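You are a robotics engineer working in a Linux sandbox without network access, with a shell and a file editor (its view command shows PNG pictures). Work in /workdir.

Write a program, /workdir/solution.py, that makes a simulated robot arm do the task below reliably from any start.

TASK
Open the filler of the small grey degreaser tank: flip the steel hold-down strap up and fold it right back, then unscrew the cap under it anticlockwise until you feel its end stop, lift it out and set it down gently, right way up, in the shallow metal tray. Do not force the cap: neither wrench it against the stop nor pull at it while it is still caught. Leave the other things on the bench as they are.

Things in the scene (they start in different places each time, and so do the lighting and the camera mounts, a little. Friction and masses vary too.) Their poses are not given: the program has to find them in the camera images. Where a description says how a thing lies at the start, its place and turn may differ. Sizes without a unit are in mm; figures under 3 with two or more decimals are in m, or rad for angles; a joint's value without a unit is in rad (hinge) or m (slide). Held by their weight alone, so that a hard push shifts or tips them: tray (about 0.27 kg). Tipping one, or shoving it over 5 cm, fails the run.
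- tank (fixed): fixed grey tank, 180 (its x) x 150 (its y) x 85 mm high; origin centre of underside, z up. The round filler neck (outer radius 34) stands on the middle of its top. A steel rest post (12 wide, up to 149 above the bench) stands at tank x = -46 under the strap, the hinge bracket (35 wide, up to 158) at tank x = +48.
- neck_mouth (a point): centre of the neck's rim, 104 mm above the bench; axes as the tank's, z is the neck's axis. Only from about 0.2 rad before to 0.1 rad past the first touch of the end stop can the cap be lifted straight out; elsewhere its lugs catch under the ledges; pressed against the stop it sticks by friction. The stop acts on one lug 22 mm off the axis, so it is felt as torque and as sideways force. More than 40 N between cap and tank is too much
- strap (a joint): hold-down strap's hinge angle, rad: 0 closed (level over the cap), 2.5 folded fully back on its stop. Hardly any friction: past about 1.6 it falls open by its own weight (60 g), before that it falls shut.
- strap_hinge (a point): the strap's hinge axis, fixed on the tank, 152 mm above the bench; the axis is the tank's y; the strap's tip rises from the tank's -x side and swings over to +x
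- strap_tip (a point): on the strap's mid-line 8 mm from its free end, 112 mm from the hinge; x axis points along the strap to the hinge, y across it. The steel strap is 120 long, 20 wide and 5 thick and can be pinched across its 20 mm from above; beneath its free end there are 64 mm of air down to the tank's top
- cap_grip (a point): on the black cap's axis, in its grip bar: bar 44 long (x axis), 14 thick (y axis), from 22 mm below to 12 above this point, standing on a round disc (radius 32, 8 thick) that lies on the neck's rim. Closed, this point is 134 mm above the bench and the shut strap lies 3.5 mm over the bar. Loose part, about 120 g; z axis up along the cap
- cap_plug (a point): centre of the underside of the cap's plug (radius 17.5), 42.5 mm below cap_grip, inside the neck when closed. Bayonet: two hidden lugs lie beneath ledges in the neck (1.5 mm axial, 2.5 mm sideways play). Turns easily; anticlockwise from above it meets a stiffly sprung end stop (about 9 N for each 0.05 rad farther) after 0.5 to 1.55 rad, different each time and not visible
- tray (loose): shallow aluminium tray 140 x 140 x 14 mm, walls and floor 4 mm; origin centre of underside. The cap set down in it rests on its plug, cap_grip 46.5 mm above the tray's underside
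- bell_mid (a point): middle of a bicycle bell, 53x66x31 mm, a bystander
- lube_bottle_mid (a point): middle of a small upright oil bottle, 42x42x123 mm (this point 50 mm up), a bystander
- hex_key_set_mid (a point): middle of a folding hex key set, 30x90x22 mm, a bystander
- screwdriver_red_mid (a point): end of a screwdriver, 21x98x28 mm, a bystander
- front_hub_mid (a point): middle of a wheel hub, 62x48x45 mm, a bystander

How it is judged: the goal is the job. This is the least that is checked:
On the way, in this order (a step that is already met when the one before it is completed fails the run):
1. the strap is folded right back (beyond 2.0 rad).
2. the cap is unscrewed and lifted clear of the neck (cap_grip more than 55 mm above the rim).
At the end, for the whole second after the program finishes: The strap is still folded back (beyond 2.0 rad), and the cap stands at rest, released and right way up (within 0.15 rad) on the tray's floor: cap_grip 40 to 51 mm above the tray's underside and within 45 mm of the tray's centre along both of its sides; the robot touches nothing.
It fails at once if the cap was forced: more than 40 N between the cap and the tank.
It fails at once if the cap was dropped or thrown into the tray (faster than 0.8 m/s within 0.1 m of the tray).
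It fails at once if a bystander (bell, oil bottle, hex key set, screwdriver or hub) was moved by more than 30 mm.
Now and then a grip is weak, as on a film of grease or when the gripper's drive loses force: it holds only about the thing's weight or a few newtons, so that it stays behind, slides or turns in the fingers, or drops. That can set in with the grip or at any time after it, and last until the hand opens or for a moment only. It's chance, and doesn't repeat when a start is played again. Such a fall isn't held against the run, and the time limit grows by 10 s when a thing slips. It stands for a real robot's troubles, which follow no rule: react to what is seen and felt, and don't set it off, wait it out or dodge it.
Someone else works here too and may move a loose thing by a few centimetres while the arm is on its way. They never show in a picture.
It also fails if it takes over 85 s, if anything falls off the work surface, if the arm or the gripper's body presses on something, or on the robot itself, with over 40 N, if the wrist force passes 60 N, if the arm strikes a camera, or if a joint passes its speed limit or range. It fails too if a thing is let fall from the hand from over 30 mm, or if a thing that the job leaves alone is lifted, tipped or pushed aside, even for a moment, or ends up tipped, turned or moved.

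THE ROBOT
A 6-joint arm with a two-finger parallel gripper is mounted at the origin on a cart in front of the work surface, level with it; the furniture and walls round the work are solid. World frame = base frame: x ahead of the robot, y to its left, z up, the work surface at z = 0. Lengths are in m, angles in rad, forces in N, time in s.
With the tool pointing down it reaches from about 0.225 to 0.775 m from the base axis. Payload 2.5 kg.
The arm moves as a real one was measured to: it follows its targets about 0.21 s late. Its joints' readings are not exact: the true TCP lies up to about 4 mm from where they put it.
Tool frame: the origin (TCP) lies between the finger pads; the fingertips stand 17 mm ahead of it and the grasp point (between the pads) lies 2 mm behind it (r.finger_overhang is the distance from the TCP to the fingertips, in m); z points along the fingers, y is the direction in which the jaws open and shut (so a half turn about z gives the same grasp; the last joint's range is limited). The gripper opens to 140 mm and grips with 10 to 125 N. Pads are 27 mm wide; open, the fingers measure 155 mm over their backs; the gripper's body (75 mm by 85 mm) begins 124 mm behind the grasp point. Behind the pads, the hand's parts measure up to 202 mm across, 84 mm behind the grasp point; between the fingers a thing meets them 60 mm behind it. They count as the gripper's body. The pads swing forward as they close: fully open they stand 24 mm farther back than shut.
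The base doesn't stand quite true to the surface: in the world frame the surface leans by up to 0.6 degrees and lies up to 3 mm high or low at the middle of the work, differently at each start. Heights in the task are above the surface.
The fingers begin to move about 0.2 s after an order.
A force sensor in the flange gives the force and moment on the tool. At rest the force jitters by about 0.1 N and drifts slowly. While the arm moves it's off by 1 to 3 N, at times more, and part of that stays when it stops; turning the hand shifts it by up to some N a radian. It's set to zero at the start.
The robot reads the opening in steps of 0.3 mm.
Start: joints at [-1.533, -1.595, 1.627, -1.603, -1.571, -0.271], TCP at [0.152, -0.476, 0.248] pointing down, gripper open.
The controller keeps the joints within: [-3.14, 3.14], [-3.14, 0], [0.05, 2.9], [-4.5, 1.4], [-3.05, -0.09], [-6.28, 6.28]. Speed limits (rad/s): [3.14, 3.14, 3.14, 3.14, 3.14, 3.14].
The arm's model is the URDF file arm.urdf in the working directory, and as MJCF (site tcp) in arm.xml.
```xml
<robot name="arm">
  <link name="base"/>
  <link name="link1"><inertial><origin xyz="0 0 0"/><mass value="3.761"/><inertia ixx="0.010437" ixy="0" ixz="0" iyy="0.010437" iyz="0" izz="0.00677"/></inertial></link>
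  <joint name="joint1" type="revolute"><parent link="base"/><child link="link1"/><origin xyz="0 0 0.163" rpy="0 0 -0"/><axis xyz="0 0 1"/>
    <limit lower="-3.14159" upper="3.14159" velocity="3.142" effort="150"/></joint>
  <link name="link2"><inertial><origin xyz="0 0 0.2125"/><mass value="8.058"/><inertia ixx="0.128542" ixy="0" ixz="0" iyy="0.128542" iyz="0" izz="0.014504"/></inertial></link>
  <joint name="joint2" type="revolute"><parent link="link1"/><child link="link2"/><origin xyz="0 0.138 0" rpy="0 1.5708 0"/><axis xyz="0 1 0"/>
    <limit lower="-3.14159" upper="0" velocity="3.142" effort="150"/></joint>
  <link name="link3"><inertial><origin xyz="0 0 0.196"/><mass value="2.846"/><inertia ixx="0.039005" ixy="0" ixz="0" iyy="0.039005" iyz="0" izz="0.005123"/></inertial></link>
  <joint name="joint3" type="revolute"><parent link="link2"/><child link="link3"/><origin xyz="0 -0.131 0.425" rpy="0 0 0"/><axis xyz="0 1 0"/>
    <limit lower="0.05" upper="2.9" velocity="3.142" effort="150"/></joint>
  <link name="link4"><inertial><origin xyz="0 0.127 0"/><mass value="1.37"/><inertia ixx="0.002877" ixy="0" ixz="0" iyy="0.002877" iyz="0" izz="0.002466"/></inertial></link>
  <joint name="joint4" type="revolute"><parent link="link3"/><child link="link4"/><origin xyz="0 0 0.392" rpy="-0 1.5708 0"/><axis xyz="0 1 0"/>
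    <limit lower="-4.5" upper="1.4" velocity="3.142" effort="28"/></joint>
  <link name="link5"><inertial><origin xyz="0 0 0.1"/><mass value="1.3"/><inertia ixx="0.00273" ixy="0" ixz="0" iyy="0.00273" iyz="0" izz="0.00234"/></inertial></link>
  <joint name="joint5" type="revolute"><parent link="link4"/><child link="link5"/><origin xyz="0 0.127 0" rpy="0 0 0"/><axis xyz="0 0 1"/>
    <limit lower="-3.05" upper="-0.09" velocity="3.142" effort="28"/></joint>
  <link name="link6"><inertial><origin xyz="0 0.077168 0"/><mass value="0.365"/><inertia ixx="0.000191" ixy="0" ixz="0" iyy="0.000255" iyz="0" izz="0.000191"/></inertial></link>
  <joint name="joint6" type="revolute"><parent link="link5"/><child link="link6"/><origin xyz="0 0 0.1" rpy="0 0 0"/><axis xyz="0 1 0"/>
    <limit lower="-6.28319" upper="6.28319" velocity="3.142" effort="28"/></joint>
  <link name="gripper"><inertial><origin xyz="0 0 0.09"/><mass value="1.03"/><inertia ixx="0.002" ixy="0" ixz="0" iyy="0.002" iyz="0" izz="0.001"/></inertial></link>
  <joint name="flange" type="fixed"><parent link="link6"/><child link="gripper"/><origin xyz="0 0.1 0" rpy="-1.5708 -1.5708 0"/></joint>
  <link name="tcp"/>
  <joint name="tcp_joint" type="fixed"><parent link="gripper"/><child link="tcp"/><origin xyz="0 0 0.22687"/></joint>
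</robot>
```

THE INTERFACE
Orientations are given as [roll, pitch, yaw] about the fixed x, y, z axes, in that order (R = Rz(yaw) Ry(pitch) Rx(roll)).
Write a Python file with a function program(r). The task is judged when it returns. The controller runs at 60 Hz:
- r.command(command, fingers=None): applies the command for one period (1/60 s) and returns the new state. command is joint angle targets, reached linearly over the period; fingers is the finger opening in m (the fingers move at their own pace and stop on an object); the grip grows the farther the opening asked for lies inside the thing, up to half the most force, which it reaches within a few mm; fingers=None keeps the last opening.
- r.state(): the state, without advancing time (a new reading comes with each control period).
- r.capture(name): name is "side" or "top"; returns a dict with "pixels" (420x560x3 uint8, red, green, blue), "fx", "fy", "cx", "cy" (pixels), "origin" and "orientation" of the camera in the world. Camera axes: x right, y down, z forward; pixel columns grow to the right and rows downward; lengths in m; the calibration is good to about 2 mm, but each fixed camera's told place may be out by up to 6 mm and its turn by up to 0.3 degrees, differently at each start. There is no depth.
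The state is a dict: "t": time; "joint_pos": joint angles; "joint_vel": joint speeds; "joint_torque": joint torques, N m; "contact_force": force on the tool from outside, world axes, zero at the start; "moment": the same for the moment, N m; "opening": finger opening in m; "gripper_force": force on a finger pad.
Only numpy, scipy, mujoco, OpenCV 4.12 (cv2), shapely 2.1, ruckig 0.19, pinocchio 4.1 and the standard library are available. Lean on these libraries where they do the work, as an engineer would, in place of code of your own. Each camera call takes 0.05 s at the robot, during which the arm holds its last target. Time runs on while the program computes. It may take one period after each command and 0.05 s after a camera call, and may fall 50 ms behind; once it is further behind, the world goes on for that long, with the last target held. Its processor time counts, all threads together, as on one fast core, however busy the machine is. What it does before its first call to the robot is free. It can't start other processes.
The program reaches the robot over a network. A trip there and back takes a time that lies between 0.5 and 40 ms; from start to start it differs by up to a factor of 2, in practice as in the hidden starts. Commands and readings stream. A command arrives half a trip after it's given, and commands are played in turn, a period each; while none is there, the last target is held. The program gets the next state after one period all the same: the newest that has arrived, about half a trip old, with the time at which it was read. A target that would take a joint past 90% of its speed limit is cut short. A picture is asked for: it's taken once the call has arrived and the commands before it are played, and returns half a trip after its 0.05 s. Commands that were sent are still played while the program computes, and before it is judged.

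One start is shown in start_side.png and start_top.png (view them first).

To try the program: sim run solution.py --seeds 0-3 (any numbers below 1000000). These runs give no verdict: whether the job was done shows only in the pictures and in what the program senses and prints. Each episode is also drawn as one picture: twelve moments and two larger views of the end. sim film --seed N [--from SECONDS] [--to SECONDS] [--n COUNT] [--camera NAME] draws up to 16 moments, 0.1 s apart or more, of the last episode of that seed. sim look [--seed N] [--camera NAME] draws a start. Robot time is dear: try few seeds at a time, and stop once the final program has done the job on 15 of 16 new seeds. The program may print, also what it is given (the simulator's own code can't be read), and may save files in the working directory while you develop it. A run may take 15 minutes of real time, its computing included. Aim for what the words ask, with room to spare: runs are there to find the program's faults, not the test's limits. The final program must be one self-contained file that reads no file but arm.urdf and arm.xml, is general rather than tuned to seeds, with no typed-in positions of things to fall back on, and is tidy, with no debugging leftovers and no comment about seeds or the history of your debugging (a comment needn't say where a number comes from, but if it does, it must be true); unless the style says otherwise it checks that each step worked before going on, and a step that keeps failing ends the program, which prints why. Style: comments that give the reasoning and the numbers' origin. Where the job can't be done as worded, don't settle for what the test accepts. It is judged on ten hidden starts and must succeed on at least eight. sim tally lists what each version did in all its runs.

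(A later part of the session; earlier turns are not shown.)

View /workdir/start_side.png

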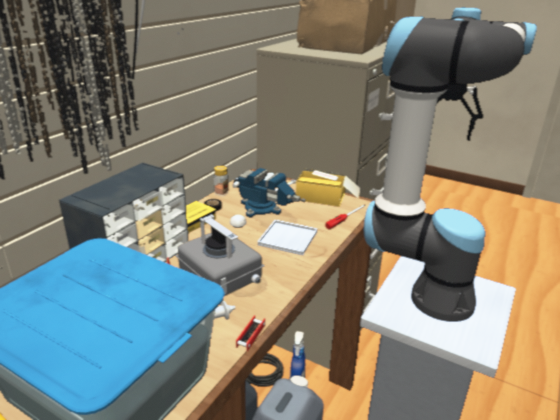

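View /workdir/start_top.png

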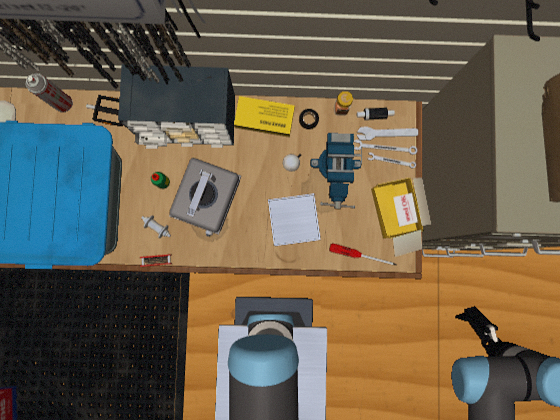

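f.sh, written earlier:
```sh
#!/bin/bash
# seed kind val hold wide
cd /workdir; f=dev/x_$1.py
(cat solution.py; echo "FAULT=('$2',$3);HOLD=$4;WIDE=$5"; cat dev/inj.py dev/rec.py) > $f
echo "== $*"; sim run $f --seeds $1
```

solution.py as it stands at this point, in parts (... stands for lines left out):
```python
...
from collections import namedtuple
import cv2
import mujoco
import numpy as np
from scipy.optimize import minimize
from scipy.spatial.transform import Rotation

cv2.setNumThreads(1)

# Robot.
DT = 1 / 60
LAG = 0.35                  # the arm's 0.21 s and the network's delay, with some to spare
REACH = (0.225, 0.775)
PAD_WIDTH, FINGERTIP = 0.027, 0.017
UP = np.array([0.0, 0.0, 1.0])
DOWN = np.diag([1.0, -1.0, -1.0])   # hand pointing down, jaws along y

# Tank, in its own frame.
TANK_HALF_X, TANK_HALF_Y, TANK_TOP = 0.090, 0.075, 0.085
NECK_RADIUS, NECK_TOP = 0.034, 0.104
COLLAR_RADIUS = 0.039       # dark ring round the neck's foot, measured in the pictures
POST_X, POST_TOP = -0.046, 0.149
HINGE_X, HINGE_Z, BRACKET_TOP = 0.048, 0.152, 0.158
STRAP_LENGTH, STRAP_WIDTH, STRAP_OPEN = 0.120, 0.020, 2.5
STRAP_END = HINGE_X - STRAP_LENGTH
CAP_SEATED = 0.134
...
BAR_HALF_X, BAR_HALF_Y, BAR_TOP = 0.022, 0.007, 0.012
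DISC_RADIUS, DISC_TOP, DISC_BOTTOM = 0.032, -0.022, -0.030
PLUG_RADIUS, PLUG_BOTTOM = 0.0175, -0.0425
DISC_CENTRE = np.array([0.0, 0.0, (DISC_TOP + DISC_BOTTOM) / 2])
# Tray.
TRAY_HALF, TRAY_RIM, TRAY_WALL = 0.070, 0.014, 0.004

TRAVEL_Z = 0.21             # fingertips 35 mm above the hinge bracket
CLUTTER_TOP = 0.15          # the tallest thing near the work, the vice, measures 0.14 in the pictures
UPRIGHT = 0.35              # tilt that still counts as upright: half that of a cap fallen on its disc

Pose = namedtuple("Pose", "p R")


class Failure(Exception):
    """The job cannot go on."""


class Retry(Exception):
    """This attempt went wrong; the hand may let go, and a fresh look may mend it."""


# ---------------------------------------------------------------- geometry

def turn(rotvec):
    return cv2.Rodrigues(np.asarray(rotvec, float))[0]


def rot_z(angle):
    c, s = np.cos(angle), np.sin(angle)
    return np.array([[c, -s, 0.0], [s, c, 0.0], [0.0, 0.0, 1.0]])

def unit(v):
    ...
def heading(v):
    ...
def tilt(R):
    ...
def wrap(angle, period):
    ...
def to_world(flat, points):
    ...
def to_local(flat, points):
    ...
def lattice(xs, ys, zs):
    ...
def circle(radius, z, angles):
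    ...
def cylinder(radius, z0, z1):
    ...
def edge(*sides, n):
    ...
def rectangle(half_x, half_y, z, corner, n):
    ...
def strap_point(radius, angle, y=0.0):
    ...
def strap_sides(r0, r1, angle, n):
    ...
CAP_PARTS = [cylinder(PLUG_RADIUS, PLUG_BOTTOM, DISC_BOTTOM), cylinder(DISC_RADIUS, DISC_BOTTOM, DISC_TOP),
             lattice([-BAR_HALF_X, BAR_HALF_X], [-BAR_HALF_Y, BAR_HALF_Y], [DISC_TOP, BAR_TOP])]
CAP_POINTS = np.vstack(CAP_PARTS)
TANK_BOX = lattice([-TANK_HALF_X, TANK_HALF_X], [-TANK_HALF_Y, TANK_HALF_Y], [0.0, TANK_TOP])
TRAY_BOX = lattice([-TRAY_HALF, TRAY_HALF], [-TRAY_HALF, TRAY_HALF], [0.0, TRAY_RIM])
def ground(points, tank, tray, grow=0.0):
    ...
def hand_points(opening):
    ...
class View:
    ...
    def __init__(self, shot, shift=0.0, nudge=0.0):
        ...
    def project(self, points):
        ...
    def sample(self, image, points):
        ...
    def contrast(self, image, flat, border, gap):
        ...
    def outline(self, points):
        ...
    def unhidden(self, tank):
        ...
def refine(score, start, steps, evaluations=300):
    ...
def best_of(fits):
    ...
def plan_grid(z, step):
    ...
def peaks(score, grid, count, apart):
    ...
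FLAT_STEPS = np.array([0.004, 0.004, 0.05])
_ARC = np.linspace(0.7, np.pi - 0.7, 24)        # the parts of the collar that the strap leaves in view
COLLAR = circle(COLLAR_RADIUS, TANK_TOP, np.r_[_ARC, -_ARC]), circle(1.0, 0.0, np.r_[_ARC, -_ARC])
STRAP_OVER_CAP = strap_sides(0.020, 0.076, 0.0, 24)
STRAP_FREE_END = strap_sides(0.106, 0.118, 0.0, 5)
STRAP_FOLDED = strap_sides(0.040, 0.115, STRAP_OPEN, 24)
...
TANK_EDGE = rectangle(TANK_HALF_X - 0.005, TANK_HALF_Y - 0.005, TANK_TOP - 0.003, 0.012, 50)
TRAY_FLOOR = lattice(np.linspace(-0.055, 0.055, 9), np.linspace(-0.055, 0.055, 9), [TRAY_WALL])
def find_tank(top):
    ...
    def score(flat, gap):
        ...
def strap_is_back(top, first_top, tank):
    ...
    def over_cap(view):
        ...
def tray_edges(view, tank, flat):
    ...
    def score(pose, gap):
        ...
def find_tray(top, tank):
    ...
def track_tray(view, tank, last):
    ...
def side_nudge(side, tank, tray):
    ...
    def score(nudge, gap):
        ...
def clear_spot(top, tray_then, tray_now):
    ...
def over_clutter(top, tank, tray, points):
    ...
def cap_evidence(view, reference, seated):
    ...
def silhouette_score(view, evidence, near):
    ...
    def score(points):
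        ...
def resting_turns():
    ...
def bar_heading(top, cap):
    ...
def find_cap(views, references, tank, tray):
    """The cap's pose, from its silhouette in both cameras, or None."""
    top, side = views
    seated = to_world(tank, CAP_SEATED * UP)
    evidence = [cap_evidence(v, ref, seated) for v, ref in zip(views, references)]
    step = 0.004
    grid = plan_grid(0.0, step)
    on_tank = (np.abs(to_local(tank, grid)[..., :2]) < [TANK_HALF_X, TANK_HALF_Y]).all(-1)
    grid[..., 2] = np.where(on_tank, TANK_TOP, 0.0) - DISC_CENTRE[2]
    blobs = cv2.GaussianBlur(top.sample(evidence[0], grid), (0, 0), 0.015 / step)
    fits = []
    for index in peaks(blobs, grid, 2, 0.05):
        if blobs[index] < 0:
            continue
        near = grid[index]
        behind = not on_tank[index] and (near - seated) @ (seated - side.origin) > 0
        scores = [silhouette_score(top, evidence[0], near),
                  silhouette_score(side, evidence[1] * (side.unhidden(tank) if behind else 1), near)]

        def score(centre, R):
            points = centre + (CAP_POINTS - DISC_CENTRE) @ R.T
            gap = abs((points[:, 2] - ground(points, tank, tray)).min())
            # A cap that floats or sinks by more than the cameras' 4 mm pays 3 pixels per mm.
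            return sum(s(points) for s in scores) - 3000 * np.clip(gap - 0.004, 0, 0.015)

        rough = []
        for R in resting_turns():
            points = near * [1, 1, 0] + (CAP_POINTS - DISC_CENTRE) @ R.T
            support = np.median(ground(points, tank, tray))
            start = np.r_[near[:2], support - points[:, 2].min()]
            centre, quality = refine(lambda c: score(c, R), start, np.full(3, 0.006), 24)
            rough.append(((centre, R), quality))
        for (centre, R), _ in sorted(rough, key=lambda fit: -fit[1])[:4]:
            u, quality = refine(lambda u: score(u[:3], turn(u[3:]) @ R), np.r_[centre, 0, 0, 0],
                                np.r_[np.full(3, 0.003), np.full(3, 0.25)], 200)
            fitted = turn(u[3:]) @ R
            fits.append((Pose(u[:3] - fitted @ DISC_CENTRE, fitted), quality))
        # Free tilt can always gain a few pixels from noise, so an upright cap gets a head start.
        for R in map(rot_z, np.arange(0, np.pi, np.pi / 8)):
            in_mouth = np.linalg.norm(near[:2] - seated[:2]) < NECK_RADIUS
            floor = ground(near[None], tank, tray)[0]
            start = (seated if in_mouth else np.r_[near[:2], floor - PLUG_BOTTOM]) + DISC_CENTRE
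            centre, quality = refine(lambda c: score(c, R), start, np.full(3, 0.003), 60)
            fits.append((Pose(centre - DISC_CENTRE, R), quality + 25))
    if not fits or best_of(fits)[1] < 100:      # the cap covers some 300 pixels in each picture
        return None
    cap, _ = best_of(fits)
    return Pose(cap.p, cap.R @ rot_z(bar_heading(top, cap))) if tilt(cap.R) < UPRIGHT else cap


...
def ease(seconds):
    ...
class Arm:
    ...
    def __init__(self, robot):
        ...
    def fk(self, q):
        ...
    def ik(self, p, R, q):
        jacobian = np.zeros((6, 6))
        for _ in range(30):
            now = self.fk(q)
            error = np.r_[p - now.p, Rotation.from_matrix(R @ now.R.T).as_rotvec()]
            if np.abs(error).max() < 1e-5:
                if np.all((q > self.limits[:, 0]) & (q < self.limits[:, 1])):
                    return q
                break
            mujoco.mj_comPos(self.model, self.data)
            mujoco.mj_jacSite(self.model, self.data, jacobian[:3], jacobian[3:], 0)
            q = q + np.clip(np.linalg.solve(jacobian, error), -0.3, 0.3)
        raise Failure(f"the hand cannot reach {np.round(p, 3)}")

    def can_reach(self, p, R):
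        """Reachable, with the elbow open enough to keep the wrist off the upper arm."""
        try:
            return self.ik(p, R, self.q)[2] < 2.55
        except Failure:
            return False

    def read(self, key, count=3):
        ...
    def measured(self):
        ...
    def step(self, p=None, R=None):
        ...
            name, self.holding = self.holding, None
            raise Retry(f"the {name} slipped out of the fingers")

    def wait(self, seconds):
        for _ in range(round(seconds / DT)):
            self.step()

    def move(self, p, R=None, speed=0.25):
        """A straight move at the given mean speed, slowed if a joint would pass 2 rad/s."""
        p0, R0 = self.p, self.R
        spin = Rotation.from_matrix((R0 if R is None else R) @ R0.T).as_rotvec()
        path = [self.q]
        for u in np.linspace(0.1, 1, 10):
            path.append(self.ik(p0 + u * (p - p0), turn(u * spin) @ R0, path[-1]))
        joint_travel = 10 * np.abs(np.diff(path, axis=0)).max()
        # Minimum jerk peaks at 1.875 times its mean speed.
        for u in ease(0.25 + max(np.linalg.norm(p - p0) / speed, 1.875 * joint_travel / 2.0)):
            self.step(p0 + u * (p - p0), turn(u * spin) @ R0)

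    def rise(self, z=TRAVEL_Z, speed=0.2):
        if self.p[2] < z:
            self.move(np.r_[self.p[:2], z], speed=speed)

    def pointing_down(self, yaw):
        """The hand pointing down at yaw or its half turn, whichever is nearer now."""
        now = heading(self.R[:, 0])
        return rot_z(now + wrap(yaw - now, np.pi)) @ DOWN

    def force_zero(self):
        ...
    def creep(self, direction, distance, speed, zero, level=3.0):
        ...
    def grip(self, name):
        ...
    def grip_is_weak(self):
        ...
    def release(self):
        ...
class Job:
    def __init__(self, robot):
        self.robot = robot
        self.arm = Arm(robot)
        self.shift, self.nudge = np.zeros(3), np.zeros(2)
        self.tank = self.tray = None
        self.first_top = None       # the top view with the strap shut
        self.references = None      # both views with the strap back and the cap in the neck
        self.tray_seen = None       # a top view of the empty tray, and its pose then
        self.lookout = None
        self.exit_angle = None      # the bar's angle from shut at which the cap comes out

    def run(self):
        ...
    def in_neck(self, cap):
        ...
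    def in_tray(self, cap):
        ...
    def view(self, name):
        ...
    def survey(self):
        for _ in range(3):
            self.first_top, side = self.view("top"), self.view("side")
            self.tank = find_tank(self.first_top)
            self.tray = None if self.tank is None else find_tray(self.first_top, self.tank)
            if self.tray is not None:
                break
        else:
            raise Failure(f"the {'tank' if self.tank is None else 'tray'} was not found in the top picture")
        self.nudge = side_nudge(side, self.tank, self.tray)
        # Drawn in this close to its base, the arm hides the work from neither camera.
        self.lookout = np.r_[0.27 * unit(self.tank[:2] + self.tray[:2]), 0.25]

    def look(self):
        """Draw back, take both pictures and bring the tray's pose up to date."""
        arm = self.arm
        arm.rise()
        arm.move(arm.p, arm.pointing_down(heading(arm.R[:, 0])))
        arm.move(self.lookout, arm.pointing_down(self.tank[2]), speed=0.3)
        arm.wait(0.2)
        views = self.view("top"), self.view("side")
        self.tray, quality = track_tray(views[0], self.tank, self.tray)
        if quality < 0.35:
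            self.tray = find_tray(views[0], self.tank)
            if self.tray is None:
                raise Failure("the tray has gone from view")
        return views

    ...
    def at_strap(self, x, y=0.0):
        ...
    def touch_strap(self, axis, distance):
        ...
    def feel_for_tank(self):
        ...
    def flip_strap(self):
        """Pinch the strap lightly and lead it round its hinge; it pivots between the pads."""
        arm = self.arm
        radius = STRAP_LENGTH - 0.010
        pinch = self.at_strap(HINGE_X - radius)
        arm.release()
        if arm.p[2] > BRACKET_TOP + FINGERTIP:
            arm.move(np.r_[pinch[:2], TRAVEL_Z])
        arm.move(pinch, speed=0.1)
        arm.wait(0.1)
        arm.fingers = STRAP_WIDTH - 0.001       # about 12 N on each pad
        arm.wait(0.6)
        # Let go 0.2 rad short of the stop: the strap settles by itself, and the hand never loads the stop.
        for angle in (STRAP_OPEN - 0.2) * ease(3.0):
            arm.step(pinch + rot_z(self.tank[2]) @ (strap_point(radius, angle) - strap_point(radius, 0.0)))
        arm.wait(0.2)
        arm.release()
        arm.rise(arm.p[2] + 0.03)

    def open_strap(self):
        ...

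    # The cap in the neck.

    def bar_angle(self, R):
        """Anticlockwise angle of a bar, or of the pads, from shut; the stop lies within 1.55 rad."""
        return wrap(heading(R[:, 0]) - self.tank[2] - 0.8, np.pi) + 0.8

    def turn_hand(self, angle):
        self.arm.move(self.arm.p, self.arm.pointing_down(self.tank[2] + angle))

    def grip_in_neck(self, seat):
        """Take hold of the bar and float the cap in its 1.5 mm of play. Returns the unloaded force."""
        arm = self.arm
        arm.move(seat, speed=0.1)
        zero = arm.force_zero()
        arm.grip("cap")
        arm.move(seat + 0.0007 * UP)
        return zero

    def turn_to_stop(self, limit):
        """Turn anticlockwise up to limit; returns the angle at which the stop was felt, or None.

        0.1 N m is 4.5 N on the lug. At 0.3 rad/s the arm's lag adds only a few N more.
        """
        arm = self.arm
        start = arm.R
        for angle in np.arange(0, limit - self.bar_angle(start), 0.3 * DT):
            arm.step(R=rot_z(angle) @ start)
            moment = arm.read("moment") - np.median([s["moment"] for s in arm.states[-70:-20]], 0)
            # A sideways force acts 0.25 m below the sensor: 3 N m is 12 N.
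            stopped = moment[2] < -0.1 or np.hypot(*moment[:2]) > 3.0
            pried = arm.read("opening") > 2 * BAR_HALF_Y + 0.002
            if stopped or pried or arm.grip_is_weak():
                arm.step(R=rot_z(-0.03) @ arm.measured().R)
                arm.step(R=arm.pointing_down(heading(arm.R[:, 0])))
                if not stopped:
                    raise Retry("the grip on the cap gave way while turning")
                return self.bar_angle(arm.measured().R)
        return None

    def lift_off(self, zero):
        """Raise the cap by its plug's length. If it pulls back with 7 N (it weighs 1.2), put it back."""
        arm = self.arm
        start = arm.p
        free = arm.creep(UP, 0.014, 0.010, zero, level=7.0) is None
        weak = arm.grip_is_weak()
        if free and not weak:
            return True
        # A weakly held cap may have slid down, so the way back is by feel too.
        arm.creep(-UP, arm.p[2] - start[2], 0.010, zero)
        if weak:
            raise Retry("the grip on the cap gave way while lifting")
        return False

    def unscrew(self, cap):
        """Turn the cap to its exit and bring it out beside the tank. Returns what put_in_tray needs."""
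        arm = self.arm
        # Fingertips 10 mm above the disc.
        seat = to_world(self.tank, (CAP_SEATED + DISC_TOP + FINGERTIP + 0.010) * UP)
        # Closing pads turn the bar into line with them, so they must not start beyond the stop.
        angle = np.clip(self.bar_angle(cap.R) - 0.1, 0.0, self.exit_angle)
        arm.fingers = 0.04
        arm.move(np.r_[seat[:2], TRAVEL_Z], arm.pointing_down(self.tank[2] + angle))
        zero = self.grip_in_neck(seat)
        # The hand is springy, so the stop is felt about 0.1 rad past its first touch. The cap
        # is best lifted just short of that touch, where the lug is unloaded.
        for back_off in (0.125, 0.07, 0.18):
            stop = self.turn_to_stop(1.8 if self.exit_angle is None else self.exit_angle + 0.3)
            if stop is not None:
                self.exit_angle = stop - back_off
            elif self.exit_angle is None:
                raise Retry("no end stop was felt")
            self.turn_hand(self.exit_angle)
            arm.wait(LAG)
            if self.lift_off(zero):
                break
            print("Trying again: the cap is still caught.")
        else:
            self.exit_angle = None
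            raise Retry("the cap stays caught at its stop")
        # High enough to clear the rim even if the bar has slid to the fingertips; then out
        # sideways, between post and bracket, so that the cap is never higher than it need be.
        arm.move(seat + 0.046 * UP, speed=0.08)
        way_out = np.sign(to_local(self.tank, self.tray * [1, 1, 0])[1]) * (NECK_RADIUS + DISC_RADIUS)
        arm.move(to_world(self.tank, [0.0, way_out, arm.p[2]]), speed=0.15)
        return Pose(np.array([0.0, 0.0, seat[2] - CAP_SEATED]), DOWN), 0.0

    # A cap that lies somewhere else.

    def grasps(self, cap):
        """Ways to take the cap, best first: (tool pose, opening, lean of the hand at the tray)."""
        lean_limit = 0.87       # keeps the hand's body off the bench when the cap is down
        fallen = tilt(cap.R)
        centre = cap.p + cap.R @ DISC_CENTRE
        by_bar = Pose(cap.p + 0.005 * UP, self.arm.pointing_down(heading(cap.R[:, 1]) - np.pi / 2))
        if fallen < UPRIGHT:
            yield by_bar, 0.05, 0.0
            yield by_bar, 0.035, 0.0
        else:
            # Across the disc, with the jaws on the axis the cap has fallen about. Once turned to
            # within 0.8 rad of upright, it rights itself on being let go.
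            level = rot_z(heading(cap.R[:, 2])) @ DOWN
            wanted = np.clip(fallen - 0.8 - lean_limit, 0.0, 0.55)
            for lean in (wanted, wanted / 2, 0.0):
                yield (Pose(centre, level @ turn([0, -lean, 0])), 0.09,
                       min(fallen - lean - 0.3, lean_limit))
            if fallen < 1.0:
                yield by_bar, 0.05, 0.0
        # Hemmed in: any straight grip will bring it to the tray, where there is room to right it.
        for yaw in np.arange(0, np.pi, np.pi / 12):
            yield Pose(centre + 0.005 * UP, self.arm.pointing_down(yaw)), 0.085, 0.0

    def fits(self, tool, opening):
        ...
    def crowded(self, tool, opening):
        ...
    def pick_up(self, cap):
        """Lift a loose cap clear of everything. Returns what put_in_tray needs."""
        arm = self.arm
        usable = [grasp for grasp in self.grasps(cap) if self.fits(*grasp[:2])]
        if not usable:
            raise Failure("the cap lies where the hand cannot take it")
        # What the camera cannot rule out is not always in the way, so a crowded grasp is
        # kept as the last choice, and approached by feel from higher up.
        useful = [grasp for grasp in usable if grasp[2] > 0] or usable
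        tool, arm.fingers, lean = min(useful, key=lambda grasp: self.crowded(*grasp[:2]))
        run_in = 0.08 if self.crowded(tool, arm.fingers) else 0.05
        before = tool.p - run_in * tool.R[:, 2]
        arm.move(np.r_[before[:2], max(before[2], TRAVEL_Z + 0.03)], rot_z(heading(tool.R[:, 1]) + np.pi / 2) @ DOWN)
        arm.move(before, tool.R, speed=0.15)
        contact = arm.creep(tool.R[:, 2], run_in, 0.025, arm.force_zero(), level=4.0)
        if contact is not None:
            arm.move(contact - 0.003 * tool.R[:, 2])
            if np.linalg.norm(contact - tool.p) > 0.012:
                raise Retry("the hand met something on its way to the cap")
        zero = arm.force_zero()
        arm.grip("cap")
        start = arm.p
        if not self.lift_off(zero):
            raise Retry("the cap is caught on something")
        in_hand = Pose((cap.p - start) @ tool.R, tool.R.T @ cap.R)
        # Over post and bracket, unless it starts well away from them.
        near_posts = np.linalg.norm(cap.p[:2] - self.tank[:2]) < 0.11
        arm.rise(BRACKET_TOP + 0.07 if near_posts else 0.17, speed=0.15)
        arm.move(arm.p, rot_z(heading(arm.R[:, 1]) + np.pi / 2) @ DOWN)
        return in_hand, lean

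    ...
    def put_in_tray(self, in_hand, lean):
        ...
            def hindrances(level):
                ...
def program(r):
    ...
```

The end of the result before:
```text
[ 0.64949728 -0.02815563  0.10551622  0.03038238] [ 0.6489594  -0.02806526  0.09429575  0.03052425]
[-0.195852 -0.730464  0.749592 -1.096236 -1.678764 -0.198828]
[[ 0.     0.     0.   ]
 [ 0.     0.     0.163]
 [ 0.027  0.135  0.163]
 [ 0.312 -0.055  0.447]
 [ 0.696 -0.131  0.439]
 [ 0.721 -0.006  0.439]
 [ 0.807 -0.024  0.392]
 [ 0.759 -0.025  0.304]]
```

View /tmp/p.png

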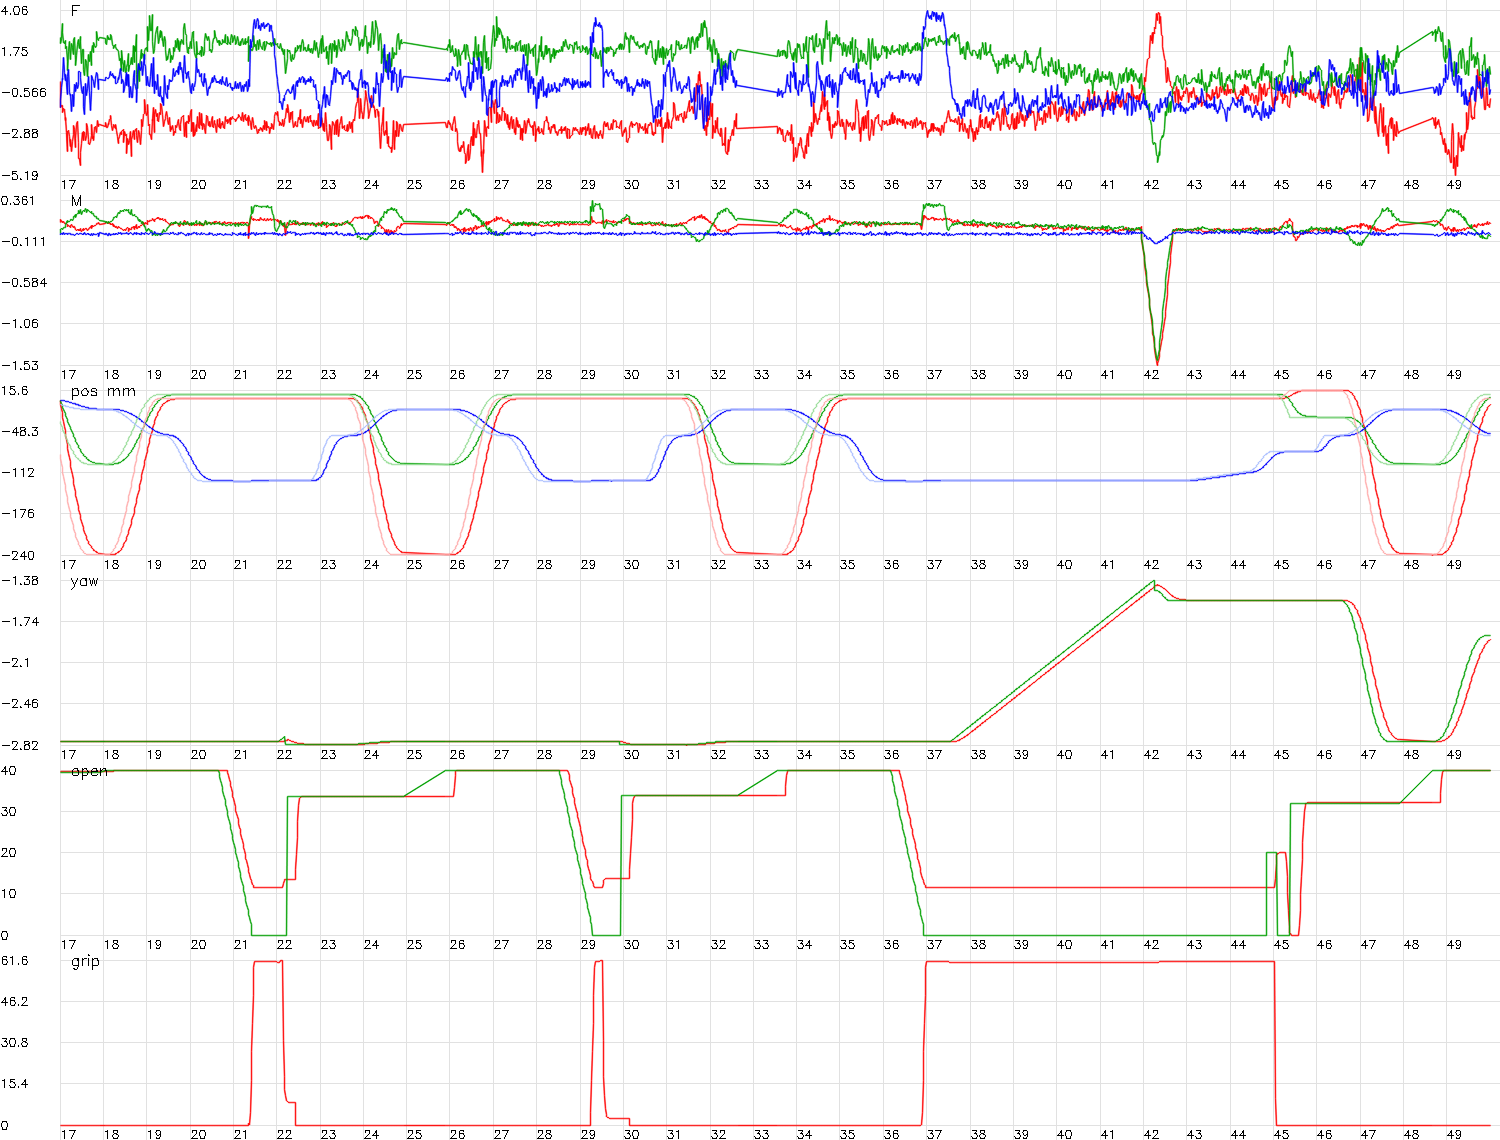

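```bash
cd /workdir; python - <<'E'
s=open('solution.py').read()
def rep(a,b):
    global s
    assert s.count(a)==1,a
    s=s.replace(a,b)
def between(a,b,new):
    global s
    i=s.index(a);j=s.index(b,i)
    s=s[:i]+new+s[j:]
rep('''PAD_WIDTH, FINGERTIP = 0.027, 0.017
''','''PAD_WIDTH, FINGERTIP = 0.027, 0.017
WRIST_TO_TCP = 0.327
# Limits on the wrist's x and |y|, 0.1 or more short of the back wall and the filing
# cabinet as the pictures place them.
WRIST_BOUNDS = (0.72, 0.34)
''')
rep('''

# ---------------------------------------------------------------- geometry
''','''

class WeakGrip(Retry):
    """The fingers have lost their force, but the cap is still between them and supported."""


# ---------------------------------------------------------------- geometry
''')
rep('''        """Reachable, with the elbow open enough to keep the wrist off the upper arm."""
        try:
            return self.ik(p, R, self.q)[2] < 2.55
''','''        """Reachable, with the wrist clear of the furniture and, by an open elbow, of the upper arm."""
        wrist = p - WRIST_TO_TCP * R[:, 2]
        try:
            return (np.abs(wrist[:2]) < WRIST_BOUNDS).all() and self.ik(p, R, self.q)[2] < 2.55
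''')
between('''    def move(self, p''','''    def rise(''','''    def move(self, p, R=None, speed=0.25):
        """A straight move at the given mean speed."""
        p0, R0 = self.p, self.R
        spin = Rotation.from_matrix((R0 if R is None else R) @ R0.T).as_rotvec()
        path = [self.q]
        for u in np.linspace(0.1, 1, 10):
            path.append(self.ik(p0 + u * (p - p0), turn(u * spin) @ R0, path[-1]))
        for u in ease(np.linalg.norm(p - p0) / speed, 10 * np.diff(path, axis=0)):
            self.step(p0 + u * (p - p0), turn(u * spin) @ R0)

    def move_joints(self, q, speed=0.3):
        q0 = self.q
        for u in ease(np.linalg.norm(self.fk(q).p - self.p) / speed, q - q0):
            self.step(*self.fk(q0 + u * (q - q0)))

''')
between('''def ease(''','''class Arm''','''def ease(seconds, joint_travel=0.0):
    """Minimum-jerk progress from 0 to 1, one value per control period.

    Its speed peaks at 1.875 times the mean; the time is stretched if a joint would pass 2 rad/s.
    """
    seconds = 0.25 + max(seconds, 1.875 * np.abs(joint_travel).max() / 2.0)
    u = np.linspace(0, 1, round(seconds / DT) + 1)[1:]
    return u ** 3 * (10 - 15 * u + 6 * u * u)


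''')
rep('''        self.lookout = np.r_[0.27 * unit(self.tank[:2] + self.tray[:2]), 0.25]
''','''        self.lookout = self.arm.ik(np.r_[0.27 * unit(self.tank[:2] + self.tray[:2]), 0.25], DOWN, self.arm.q)
''')
rep('''        self.lookout = None
''','''        self.lookout = None         # joint angles from which to look
''')
rep('''        arm.move(self.lookout, arm.pointing_down(self.tank[2]), speed=0.3)
''','''        arm.move_joints(self.lookout)
''')
rep('''raise Retry("the grip on the cap gave way while turning")''','''raise WeakGrip("the grip on the cap gave way while turning")''')
rep('''raise Retry("the grip on the cap gave way while lifting")''','''raise WeakGrip("the grip on the cap gave way while lifting")''')
between('''    def grip_in_neck(''','''    def turn_to_stop(''','')
between('''    def unscrew(''','''        # High enough to clear''','''    def free_cap(self, seat):
        """Grip the bar, turn it to its exit and lift the plug out of the neck."""
        arm = self.arm
        arm.move(seat, speed=0.1)
        zero = arm.force_zero()
        arm.grip("cap")
        arm.move(seat + 0.0007 * UP)        # floats the cap in the middle of its 1.5 mm of play
        # The hand is springy, so the stop is felt about 0.1 rad past its first touch. The cap
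        # is best lifted just short of that touch, where the lug is unloaded.
        for back_off in (0.125, 0.07, 0.18):
            stop = self.turn_to_stop(1.8 if self.exit_angle is None else self.exit_angle + 0.3)
            if stop is not None:
                self.exit_angle = stop - back_off
            elif self.exit_angle is None:
                raise Retry("no end stop was felt")
            arm.move(arm.p, arm.pointing_down(self.tank[2] + self.exit_angle))
            arm.wait(LAG)
            if self.lift_off(zero):
                return
            print("Trying again: the cap is still caught.")
        self.exit_angle = None
        raise Retry("the cap stays caught at its stop")

    def unscrew(self, cap):
        """Bring the cap out beside the tank. Returns what put_in_tray needs."""
        arm = self.arm

        def in_line_with(R):
            # Closing pads turn the bar into line with them, so they stay well short of the stop.
            return arm.pointing_down(self.tank[2] + np.clip(self.bar_angle(R) - 0.1, 0.0, self.exit_angle))

        # Fingertips 10 mm above the disc.
        seat = to_world(self.tank, (CAP_SEATED + DISC_TOP + FINGERTIP + 0.010) * UP)
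        arm.fingers = 0.04
        arm.move(np.r_[seat[:2], TRAVEL_Z], in_line_with(cap.R))
        for _ in range(4):
            try:
                self.free_cap(seat)
                break
            except WeakGrip as trouble:
                print(f"Gripping again: {trouble}.")
                arm.release()
                arm.move(arm.p, in_line_with(arm.R))
        else:
            raise Retry("the grip on the cap keeps giving way")
''')
between('''    def turn_hand(''','''    def turn_to_stop(''','')
between('''    def grasps(''','''    def fits(''','''    def good_grasps(self, cap):
        """Grasps from which the cap can be stood up, best first."""
        fallen = tilt(cap.R)
        by_bar = Pose(cap.p + 0.005 * UP, self.arm.pointing_down(heading(cap.R[:, 1]) - np.pi / 2))
        if fallen >= UPRIGHT:
            # Across the disc, with the jaws on the axis the cap has fallen about. By its shape it
            # rights itself from up to 1.28 rad; the hand leans one way to take it and the other
            # way, by 1 rad at most, to leave it at 0.7 rad or less if there is room.
            level = rot_z(heading(cap.R[:, 2])) @ DOWN
            wanted = np.clip(fallen - 0.7 - 1.0, 0.0, 0.5)
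            for lean in (wanted, wanted / 2, 0.0):
                tool = Pose(cap.p + cap.R @ DISC_CENTRE, level @ turn([0, -lean, 0]))
                yield Grasp(tool, 0.09, np.clip(fallen - lean - 0.3, 0.0, 1.0))
        if fallen < 1.0:
            yield Grasp(by_bar, 0.05, 0.0)
            yield Grasp(by_bar, 0.035, 0.0)

    def choose_grasp(self, cap):
        centre = cap.p + cap.R @ DISC_CENTRE
        good = [g for g in self.good_grasps(cap) if self.fits(g.tool, g.opening)]
        # A cap that is hemmed in is first carried as it lies to the tray, where there is room.
        plain = [Grasp(Pose(centre + 0.005 * UP, self.arm.pointing_down(yaw)), 0.085, 0.0)
                 for yaw in np.arange(0, np.pi, np.pi / 12)]
        plain = [g for g in plain if self.fits(g.tool, g.opening)]
        worth_moving = tilt(cap.R) >= UPRIGHT and np.abs(to_local(self.tray, centre)[:2]).max() > TRAY_HALF
        choices = good + plain if worth_moving else good or plain
        if not choices:
            raise Failure("the cap lies where the hand cannot take it")
        return min(choices, key=lambda g: self.crowded(g.tool, g.opening))

''')
between('''        usable = [''','''        before = tool.p''','''        tool, arm.fingers, lean = self.choose_grasp(cap)
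        run_in = 0.08 if self.crowded(tool, arm.fingers) else 0.05      # the stretch that is covered by feel
''')
rep('''Pose = namedtuple("Pose", "p R")
''','''Pose = namedtuple("Pose", "p R")
Grasp = namedtuple("Grasp", "tool opening lean")    # lean: how far the hand is to tilt at the tray
''')
rep("peaks(blobs, grid, 2, 0.05)","peaks(blobs, grid, 3, 0.05)")
rep("(STRAP_OPEN - 0.2) * ease(3.0)","(STRAP_OPEN - 0.2) * ease(2.8)")
open('solution.py','w').write(s)
E
cat > dev/t5.py <<'E'
import sys; sys.path.insert(0,'/workdir')
from solution import *
np.set_printoptions(precision=2,suppress=True,linewidth=200)
class R_:
    def state(s): return dict(joint_pos=np.array([-1.533,-1.595,1.627,-1.603,-1.571,-0.271]),opening=.14)
a=Arm(R_());q0=a.q
for y in (-.05,.05,.12):
    ql=a.ik(np.r_[.27*unit(np.array([.47,y])),.25],DOWN,q0);print(ql)
    for p in ([.68,.1,.268],[.41,.25,.21],[.54,.06,.21],[.4,-.19,.21],[.62,-.03,.21]):
        q=a.ik(np.array(p),DOWN,ql);P=np.array([a.fk(q+u*(ql-q)).p for u in np.linspace(0,1,11)]);print('  ',P[:,2].min().round(3),P[:,2].max().round(3),end='')
    print()
a.q=ql
for t in ([.38,0],[.4,-.07],[.39,-.17],[.47,-.19],[.47,0],[.53,.02]):
    o=[]
    for sw in (1,.75,1.3):
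        R=rot_z(heading(t)+sw)@DOWN@turn([0,1.,0]);p=np.r_[t,.035];q=a.ik(p,R,ql);a.fk(q)
        o.append((bool(a.can_reach(p,R)),q[[2,3,4]].round(2).tolist(),a.data.xpos[5].round(2).tolist(),a.data.xpos[6].round(2).tolist()))
    print(t);[print('   ',x) for x in o]
E
python dev/t5.py
```

```text
[-0.63 -2.2   2.02 -1.39 -1.57 -0.63]
   0.25 0.32   0.21 0.252   0.21 0.26   0.21 0.25   0.21 0.275
[-0.41 -2.2   2.02 -1.39 -1.57 -0.41]
   0.25 0.32   0.21 0.252   0.21 0.26   0.21 0.25   0.21 0.275
[-0.27 -2.2   2.02 -1.39 -1.57 -0.27]
   0.25 0.32   0.21 0.252   0.21 0.26   0.21 0.25   0.21 0.275
[0.38, 0]
    (True, [2.52, -1.73, -0.83], [0.21, -0.16, 0.28], [0.23, -0.23, 0.21])
    (False, [2.7, -1.77, -0.76], [0.16, -0.11, 0.27], [0.18, -0.19, 0.21])
    (True, [2.29, -1.6, -0.93], [0.27, -0.21, 0.29], [0.31, -0.27, 0.21])
[0.4, -0.07]
    (True, [2.48, -1.8, -0.78], [0.19, -0.2, 0.28], [0.21, -0.27, 0.21])
    (False, [2.68, -1.94, -0.7], [0.16, -0.14, 0.27], [0.17, -0.22, 0.21])
    (True, [2.25, -1.63, -0.89], [0.25, -0.25, 0.28], [0.28, -0.32, 0.21])
Traceback (most recent call last):
  File "/workdir/dev/t5.py", line 16, in <module>
    R=rot_z(heading(t)+sw)@DOWN@turn([0,1.,0]);p=np.r_[t,.035];q=a.ik(p,R,ql);a.fk(q)
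                                                                 ~~~~^^^^^^^^
  File "/workdir/solution.py", line 531, in ik
    raise Failure(f"the hand cannot reach {np.round(p, 3)}")
solution.Failure: the hand cannot reach [ 0.39 -0.17  0.04]
```

```bash
cd /workdir; python - <<'E'
s=open('solution.py').read()
a="            q = q + np.clip(np.linalg.solve(jacobian, error), -0.3, 0.3)\n"
assert a in s
s=s.replace(a,"""            change = np.linalg.solve(jacobian, error)
            q = q + change * min(1.0, 0.25 / np.abs(change).max())     # short steps stay on the same branch
""")
open('solution.py','w').write(s)
s=open('dev/t5.py').read()
s=s.replace(";q=a.ik(p,R,ql);a.fk(q)","\n        try: q=a.ik(p,R,ql);a.fk(q)\n        except Failure: o.append(('x',a.data.qpos.round(2).tolist()));continue")
open('dev/t5.py','w').write(s)
E
python dev/t5.py | tail -24; wc -l solution.py
```

```text
[0.38, 0]
    (True, [2.52, -1.73, -0.83], [0.21, -0.16, 0.28], [0.23, -0.23, 0.21])
    (False, [2.7, -1.77, -0.76], [0.16, -0.11, 0.27], [0.18, -0.19, 0.21])
    (True, [2.29, -1.6, -0.93], [0.27, -0.21, 0.29], [0.31, -0.27, 0.21])
[0.4, -0.07]
    (True, [2.48, -1.8, -0.78], [0.19, -0.2, 0.28], [0.21, -0.27, 0.21])
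    (False, [2.68, -1.94, -0.7], [0.16, -0.14, 0.27], [0.17, -0.22, 0.21])
    (True, [2.25, -1.63, -0.89], [0.25, -0.25, 0.28], [0.28, -0.32, 0.21])
[0.39, -0.17]
    (True, [2.45, -1.86, -0.74], [0.15, -0.24, 0.27], [0.16, -0.32, 0.21])
    (False, [2.66, -2.06, -0.66], [0.13, -0.17, 0.26], [0.13, -0.26, 0.21])
    (False, [2.21, -1.65, -0.86], [0.2, -0.31, 0.28], [0.22, -0.38, 0.21])
[0.47, -0.19]
    (False, [2.32, -2.08, -0.65], [0.22, -0.26, 0.26], [0.25, -0.35, 0.21])
    (True, [2.54, -2.53, -0.58], [0.19, -0.19, 0.23], [0.21, -0.29, 0.21])
    (False, [2.04, -1.72, -0.77], [0.27, -0.34, 0.27], [0.3, -0.41, 0.21])
[0.47, 0]
    (True, [2.38, -1.98, -0.68], [0.27, -0.16, 0.26], [0.32, -0.23, 0.21])
    (False, [2.61, -2.33, -0.6], [0.22, -0.11, 0.24], [0.27, -0.19, 0.21])
    (True, [2.12, -1.69, -0.81], [0.35, -0.21, 0.28], [0.4, -0.27, 0.21])
[0.53, 0.02]
    (True, [2.27, -2.13, -0.63], [0.33, -0.15, 0.25], [0.39, -0.22, 0.21])
    (True, [2.5, -2.63, -0.57], [0.27, -0.1, 0.22], [0.34, -0.17, 0.21])
    (True, [1.99, -1.73, -0.75], [0.41, -0.19, 0.27], [0.47, -0.25, 0.21])
978 solution.py
```

```bash
cd /workdir; python - <<'E'
s=open('solution.py').read()
def rep(a,b):
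    global s
    assert s.count(a)==1,a
    s=s.replace(a,b)
rep('''# Limits on the wrist's x and |y|, 0.1 or more short of the back wall and the filing
# cabinet as the pictures place them.
WRIST_BOUNDS = (0.72, 0.34)
''','''# Once it is out over the bench, the wrist stays 0.1 or more from the back wall and
# the filing cabinet, as the pictures place them.
WRIST_FREE_X, WRIST_MAX_X, WRIST_MAX_Y = 0.28, 0.72, 0.34
''')
rep('''        wrist = p - WRIST_TO_TCP * R[:, 2]
        try:
            return (np.abs(wrist[:2]) < WRIST_BOUNDS).all() and self.ik(p, R, self.q)[2] < 2.55
''','''        x, y, _ = p - WRIST_TO_TCP * R[:, 2]
        if x > WRIST_MAX_X or (x > WRIST_FREE_X and abs(y) > WRIST_MAX_Y):
            return False
        try:
            return self.ik(p, R, self.q)[2] < 2.55
''')
open('solution.py','w').write(s)
E
grep -nE "^\s*(def|class) " solution.py | awk '{print $2,$3}' | cut -d'(' -f1 | sort | uniq -d
dev/f.sh 34 side 0.012 15 0.02 > /tmp/o1 & dev/f.sh 37 lift 0.04 15 0.02 > /tmp/o2 & dev/f.sh 38 side 0.035 15 0.02 > /tmp/o3 & dev/f.sh 18 side 0.06 15 0.02 > /tmp/o4 & wait; cat /tmp/o[1-4]
```

```text
def __init__
def score
== 34 side 0.012 15 0.02
seed 34: ran (77.04 s, 3.77 s of it while the program computed)
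  peaks (forces smoothed over 0.04 s; joint_speed as a share of its limit): {'wrist_N': 21.71, 'joint_speed': 0.51}
  printed:
    inject 29.1083
    Trying again: the cap slipped out of the fingers.
    t 32.0083 cap tank [ 101. -179.   39.] tray [206. -23.  39.] tilt 0.0 head 0.0 bar 1.63
    t 51.9667 cap tank [-102. -139.   14.] tray [11. 46. 14.] tilt 2.3 head 1.54 bar 3.14
    t 74.6833 cap tank [-127. -202.   45.] tray [-23. -13.  45.] tilt 0.0 head 0.0 bar -1.2
    Done: the strap is folded back and the cap stands in the tray.
    log /workdir/dev/logs/3738_14232.pkl
seed 34 drawn, picture: /workdir/pics/film_48_34.png
1 run
== 37 lift 0.04 15 0.02
seed 37: ran (51.49 s, 3.17 s of it while the program computed)
  peaks (forces smoothed over 0.04 s; joint_speed as a share of its limit): {'wrist_N': 10.72, 'joint_speed': 0.42}
  printed:
    inject 26.95
    Trying again: the cap slipped out of the fingers.
    t 29.9667 cap tank [  2.   1. 128.] tray [ 36. 218. 128.] tilt 0.0 head 0.0 bar -2.35
    t 48.7583 cap tank [-101. -193.   44.] tray [ 3.  1. 44.] tilt 0.0 head 0.0 bar 0.04
    Done: the strap is folded back and the cap stands in the tray.
    log /workdir/dev/logs/3753_14382.pkl
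seed 37 drawn, picture: /workdir/pics/film_50_37.png
1 run
== 38 side 0.035 15 0.02
seed 38: ran (76.69 s, 4.38 s of it while the program computed)
  peaks (forces smoothed over 0.04 s; joint_speed as a share of its limit): {'wrist_N': 22.7, 'joint_speed': 0.55}; upsets: ['tray was moved 34 mm at 2.0 s']
  printed:
    inject 28.1417
    Trying again: the cap slipped out of the fingers.
    t 31.0417 cap tank [  40. -201.   11.] tray [114.  41.  11.] tilt 2.18 head -1.05 bar 0.59
    t 50.4917 cap tank [ -65. -262.   15.] tray [  8. -20.  15.] tilt 2.29 head -1.2 bar 0.39
    t 74.325 cap tank [ -93. -261.   46.] tray [-19. -19.  46.] tilt 0.0 head 0.0 bar 2.08
    Done: the strap is folded back and the cap stands in the tray.
    log /workdir/dev/logs/3429_14121.pkl
seed 38 drawn, picture: /workdir/pics/film_51_38.png
1 run
== 18 side 0.06 15 0.02
seed 18: ran (54.63 s, 2.1 s of it while the program computed)
  peaks (forces smoothed over 0.04 s; joint_speed as a share of its limit): {'wrist_N': 10.66, 'joint_speed': 0.45}; upsets: ['tray was moved 35 mm at 33.8 s']
  printed:
    inject 28.5917
    Trying again: the cap slipped out of the fingers.
    t 31.425 cap tank [ -14. -227.   12.] tray [-11. 100.  12.] tilt 2.17 head 0.31 bar 1.78
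    t 52.1083 cap tank [  14. -336.   47.] tray [-14.  -8.  47.] tilt 0.0 head 0.0 bar 2.6
    Done: the strap is folded back and the cap stands in the tray.
    log /workdir/dev/logs/3273_14393.pkl
seed 18 drawn, picture: /workdir/pics/film_49_18.png
1 run
```

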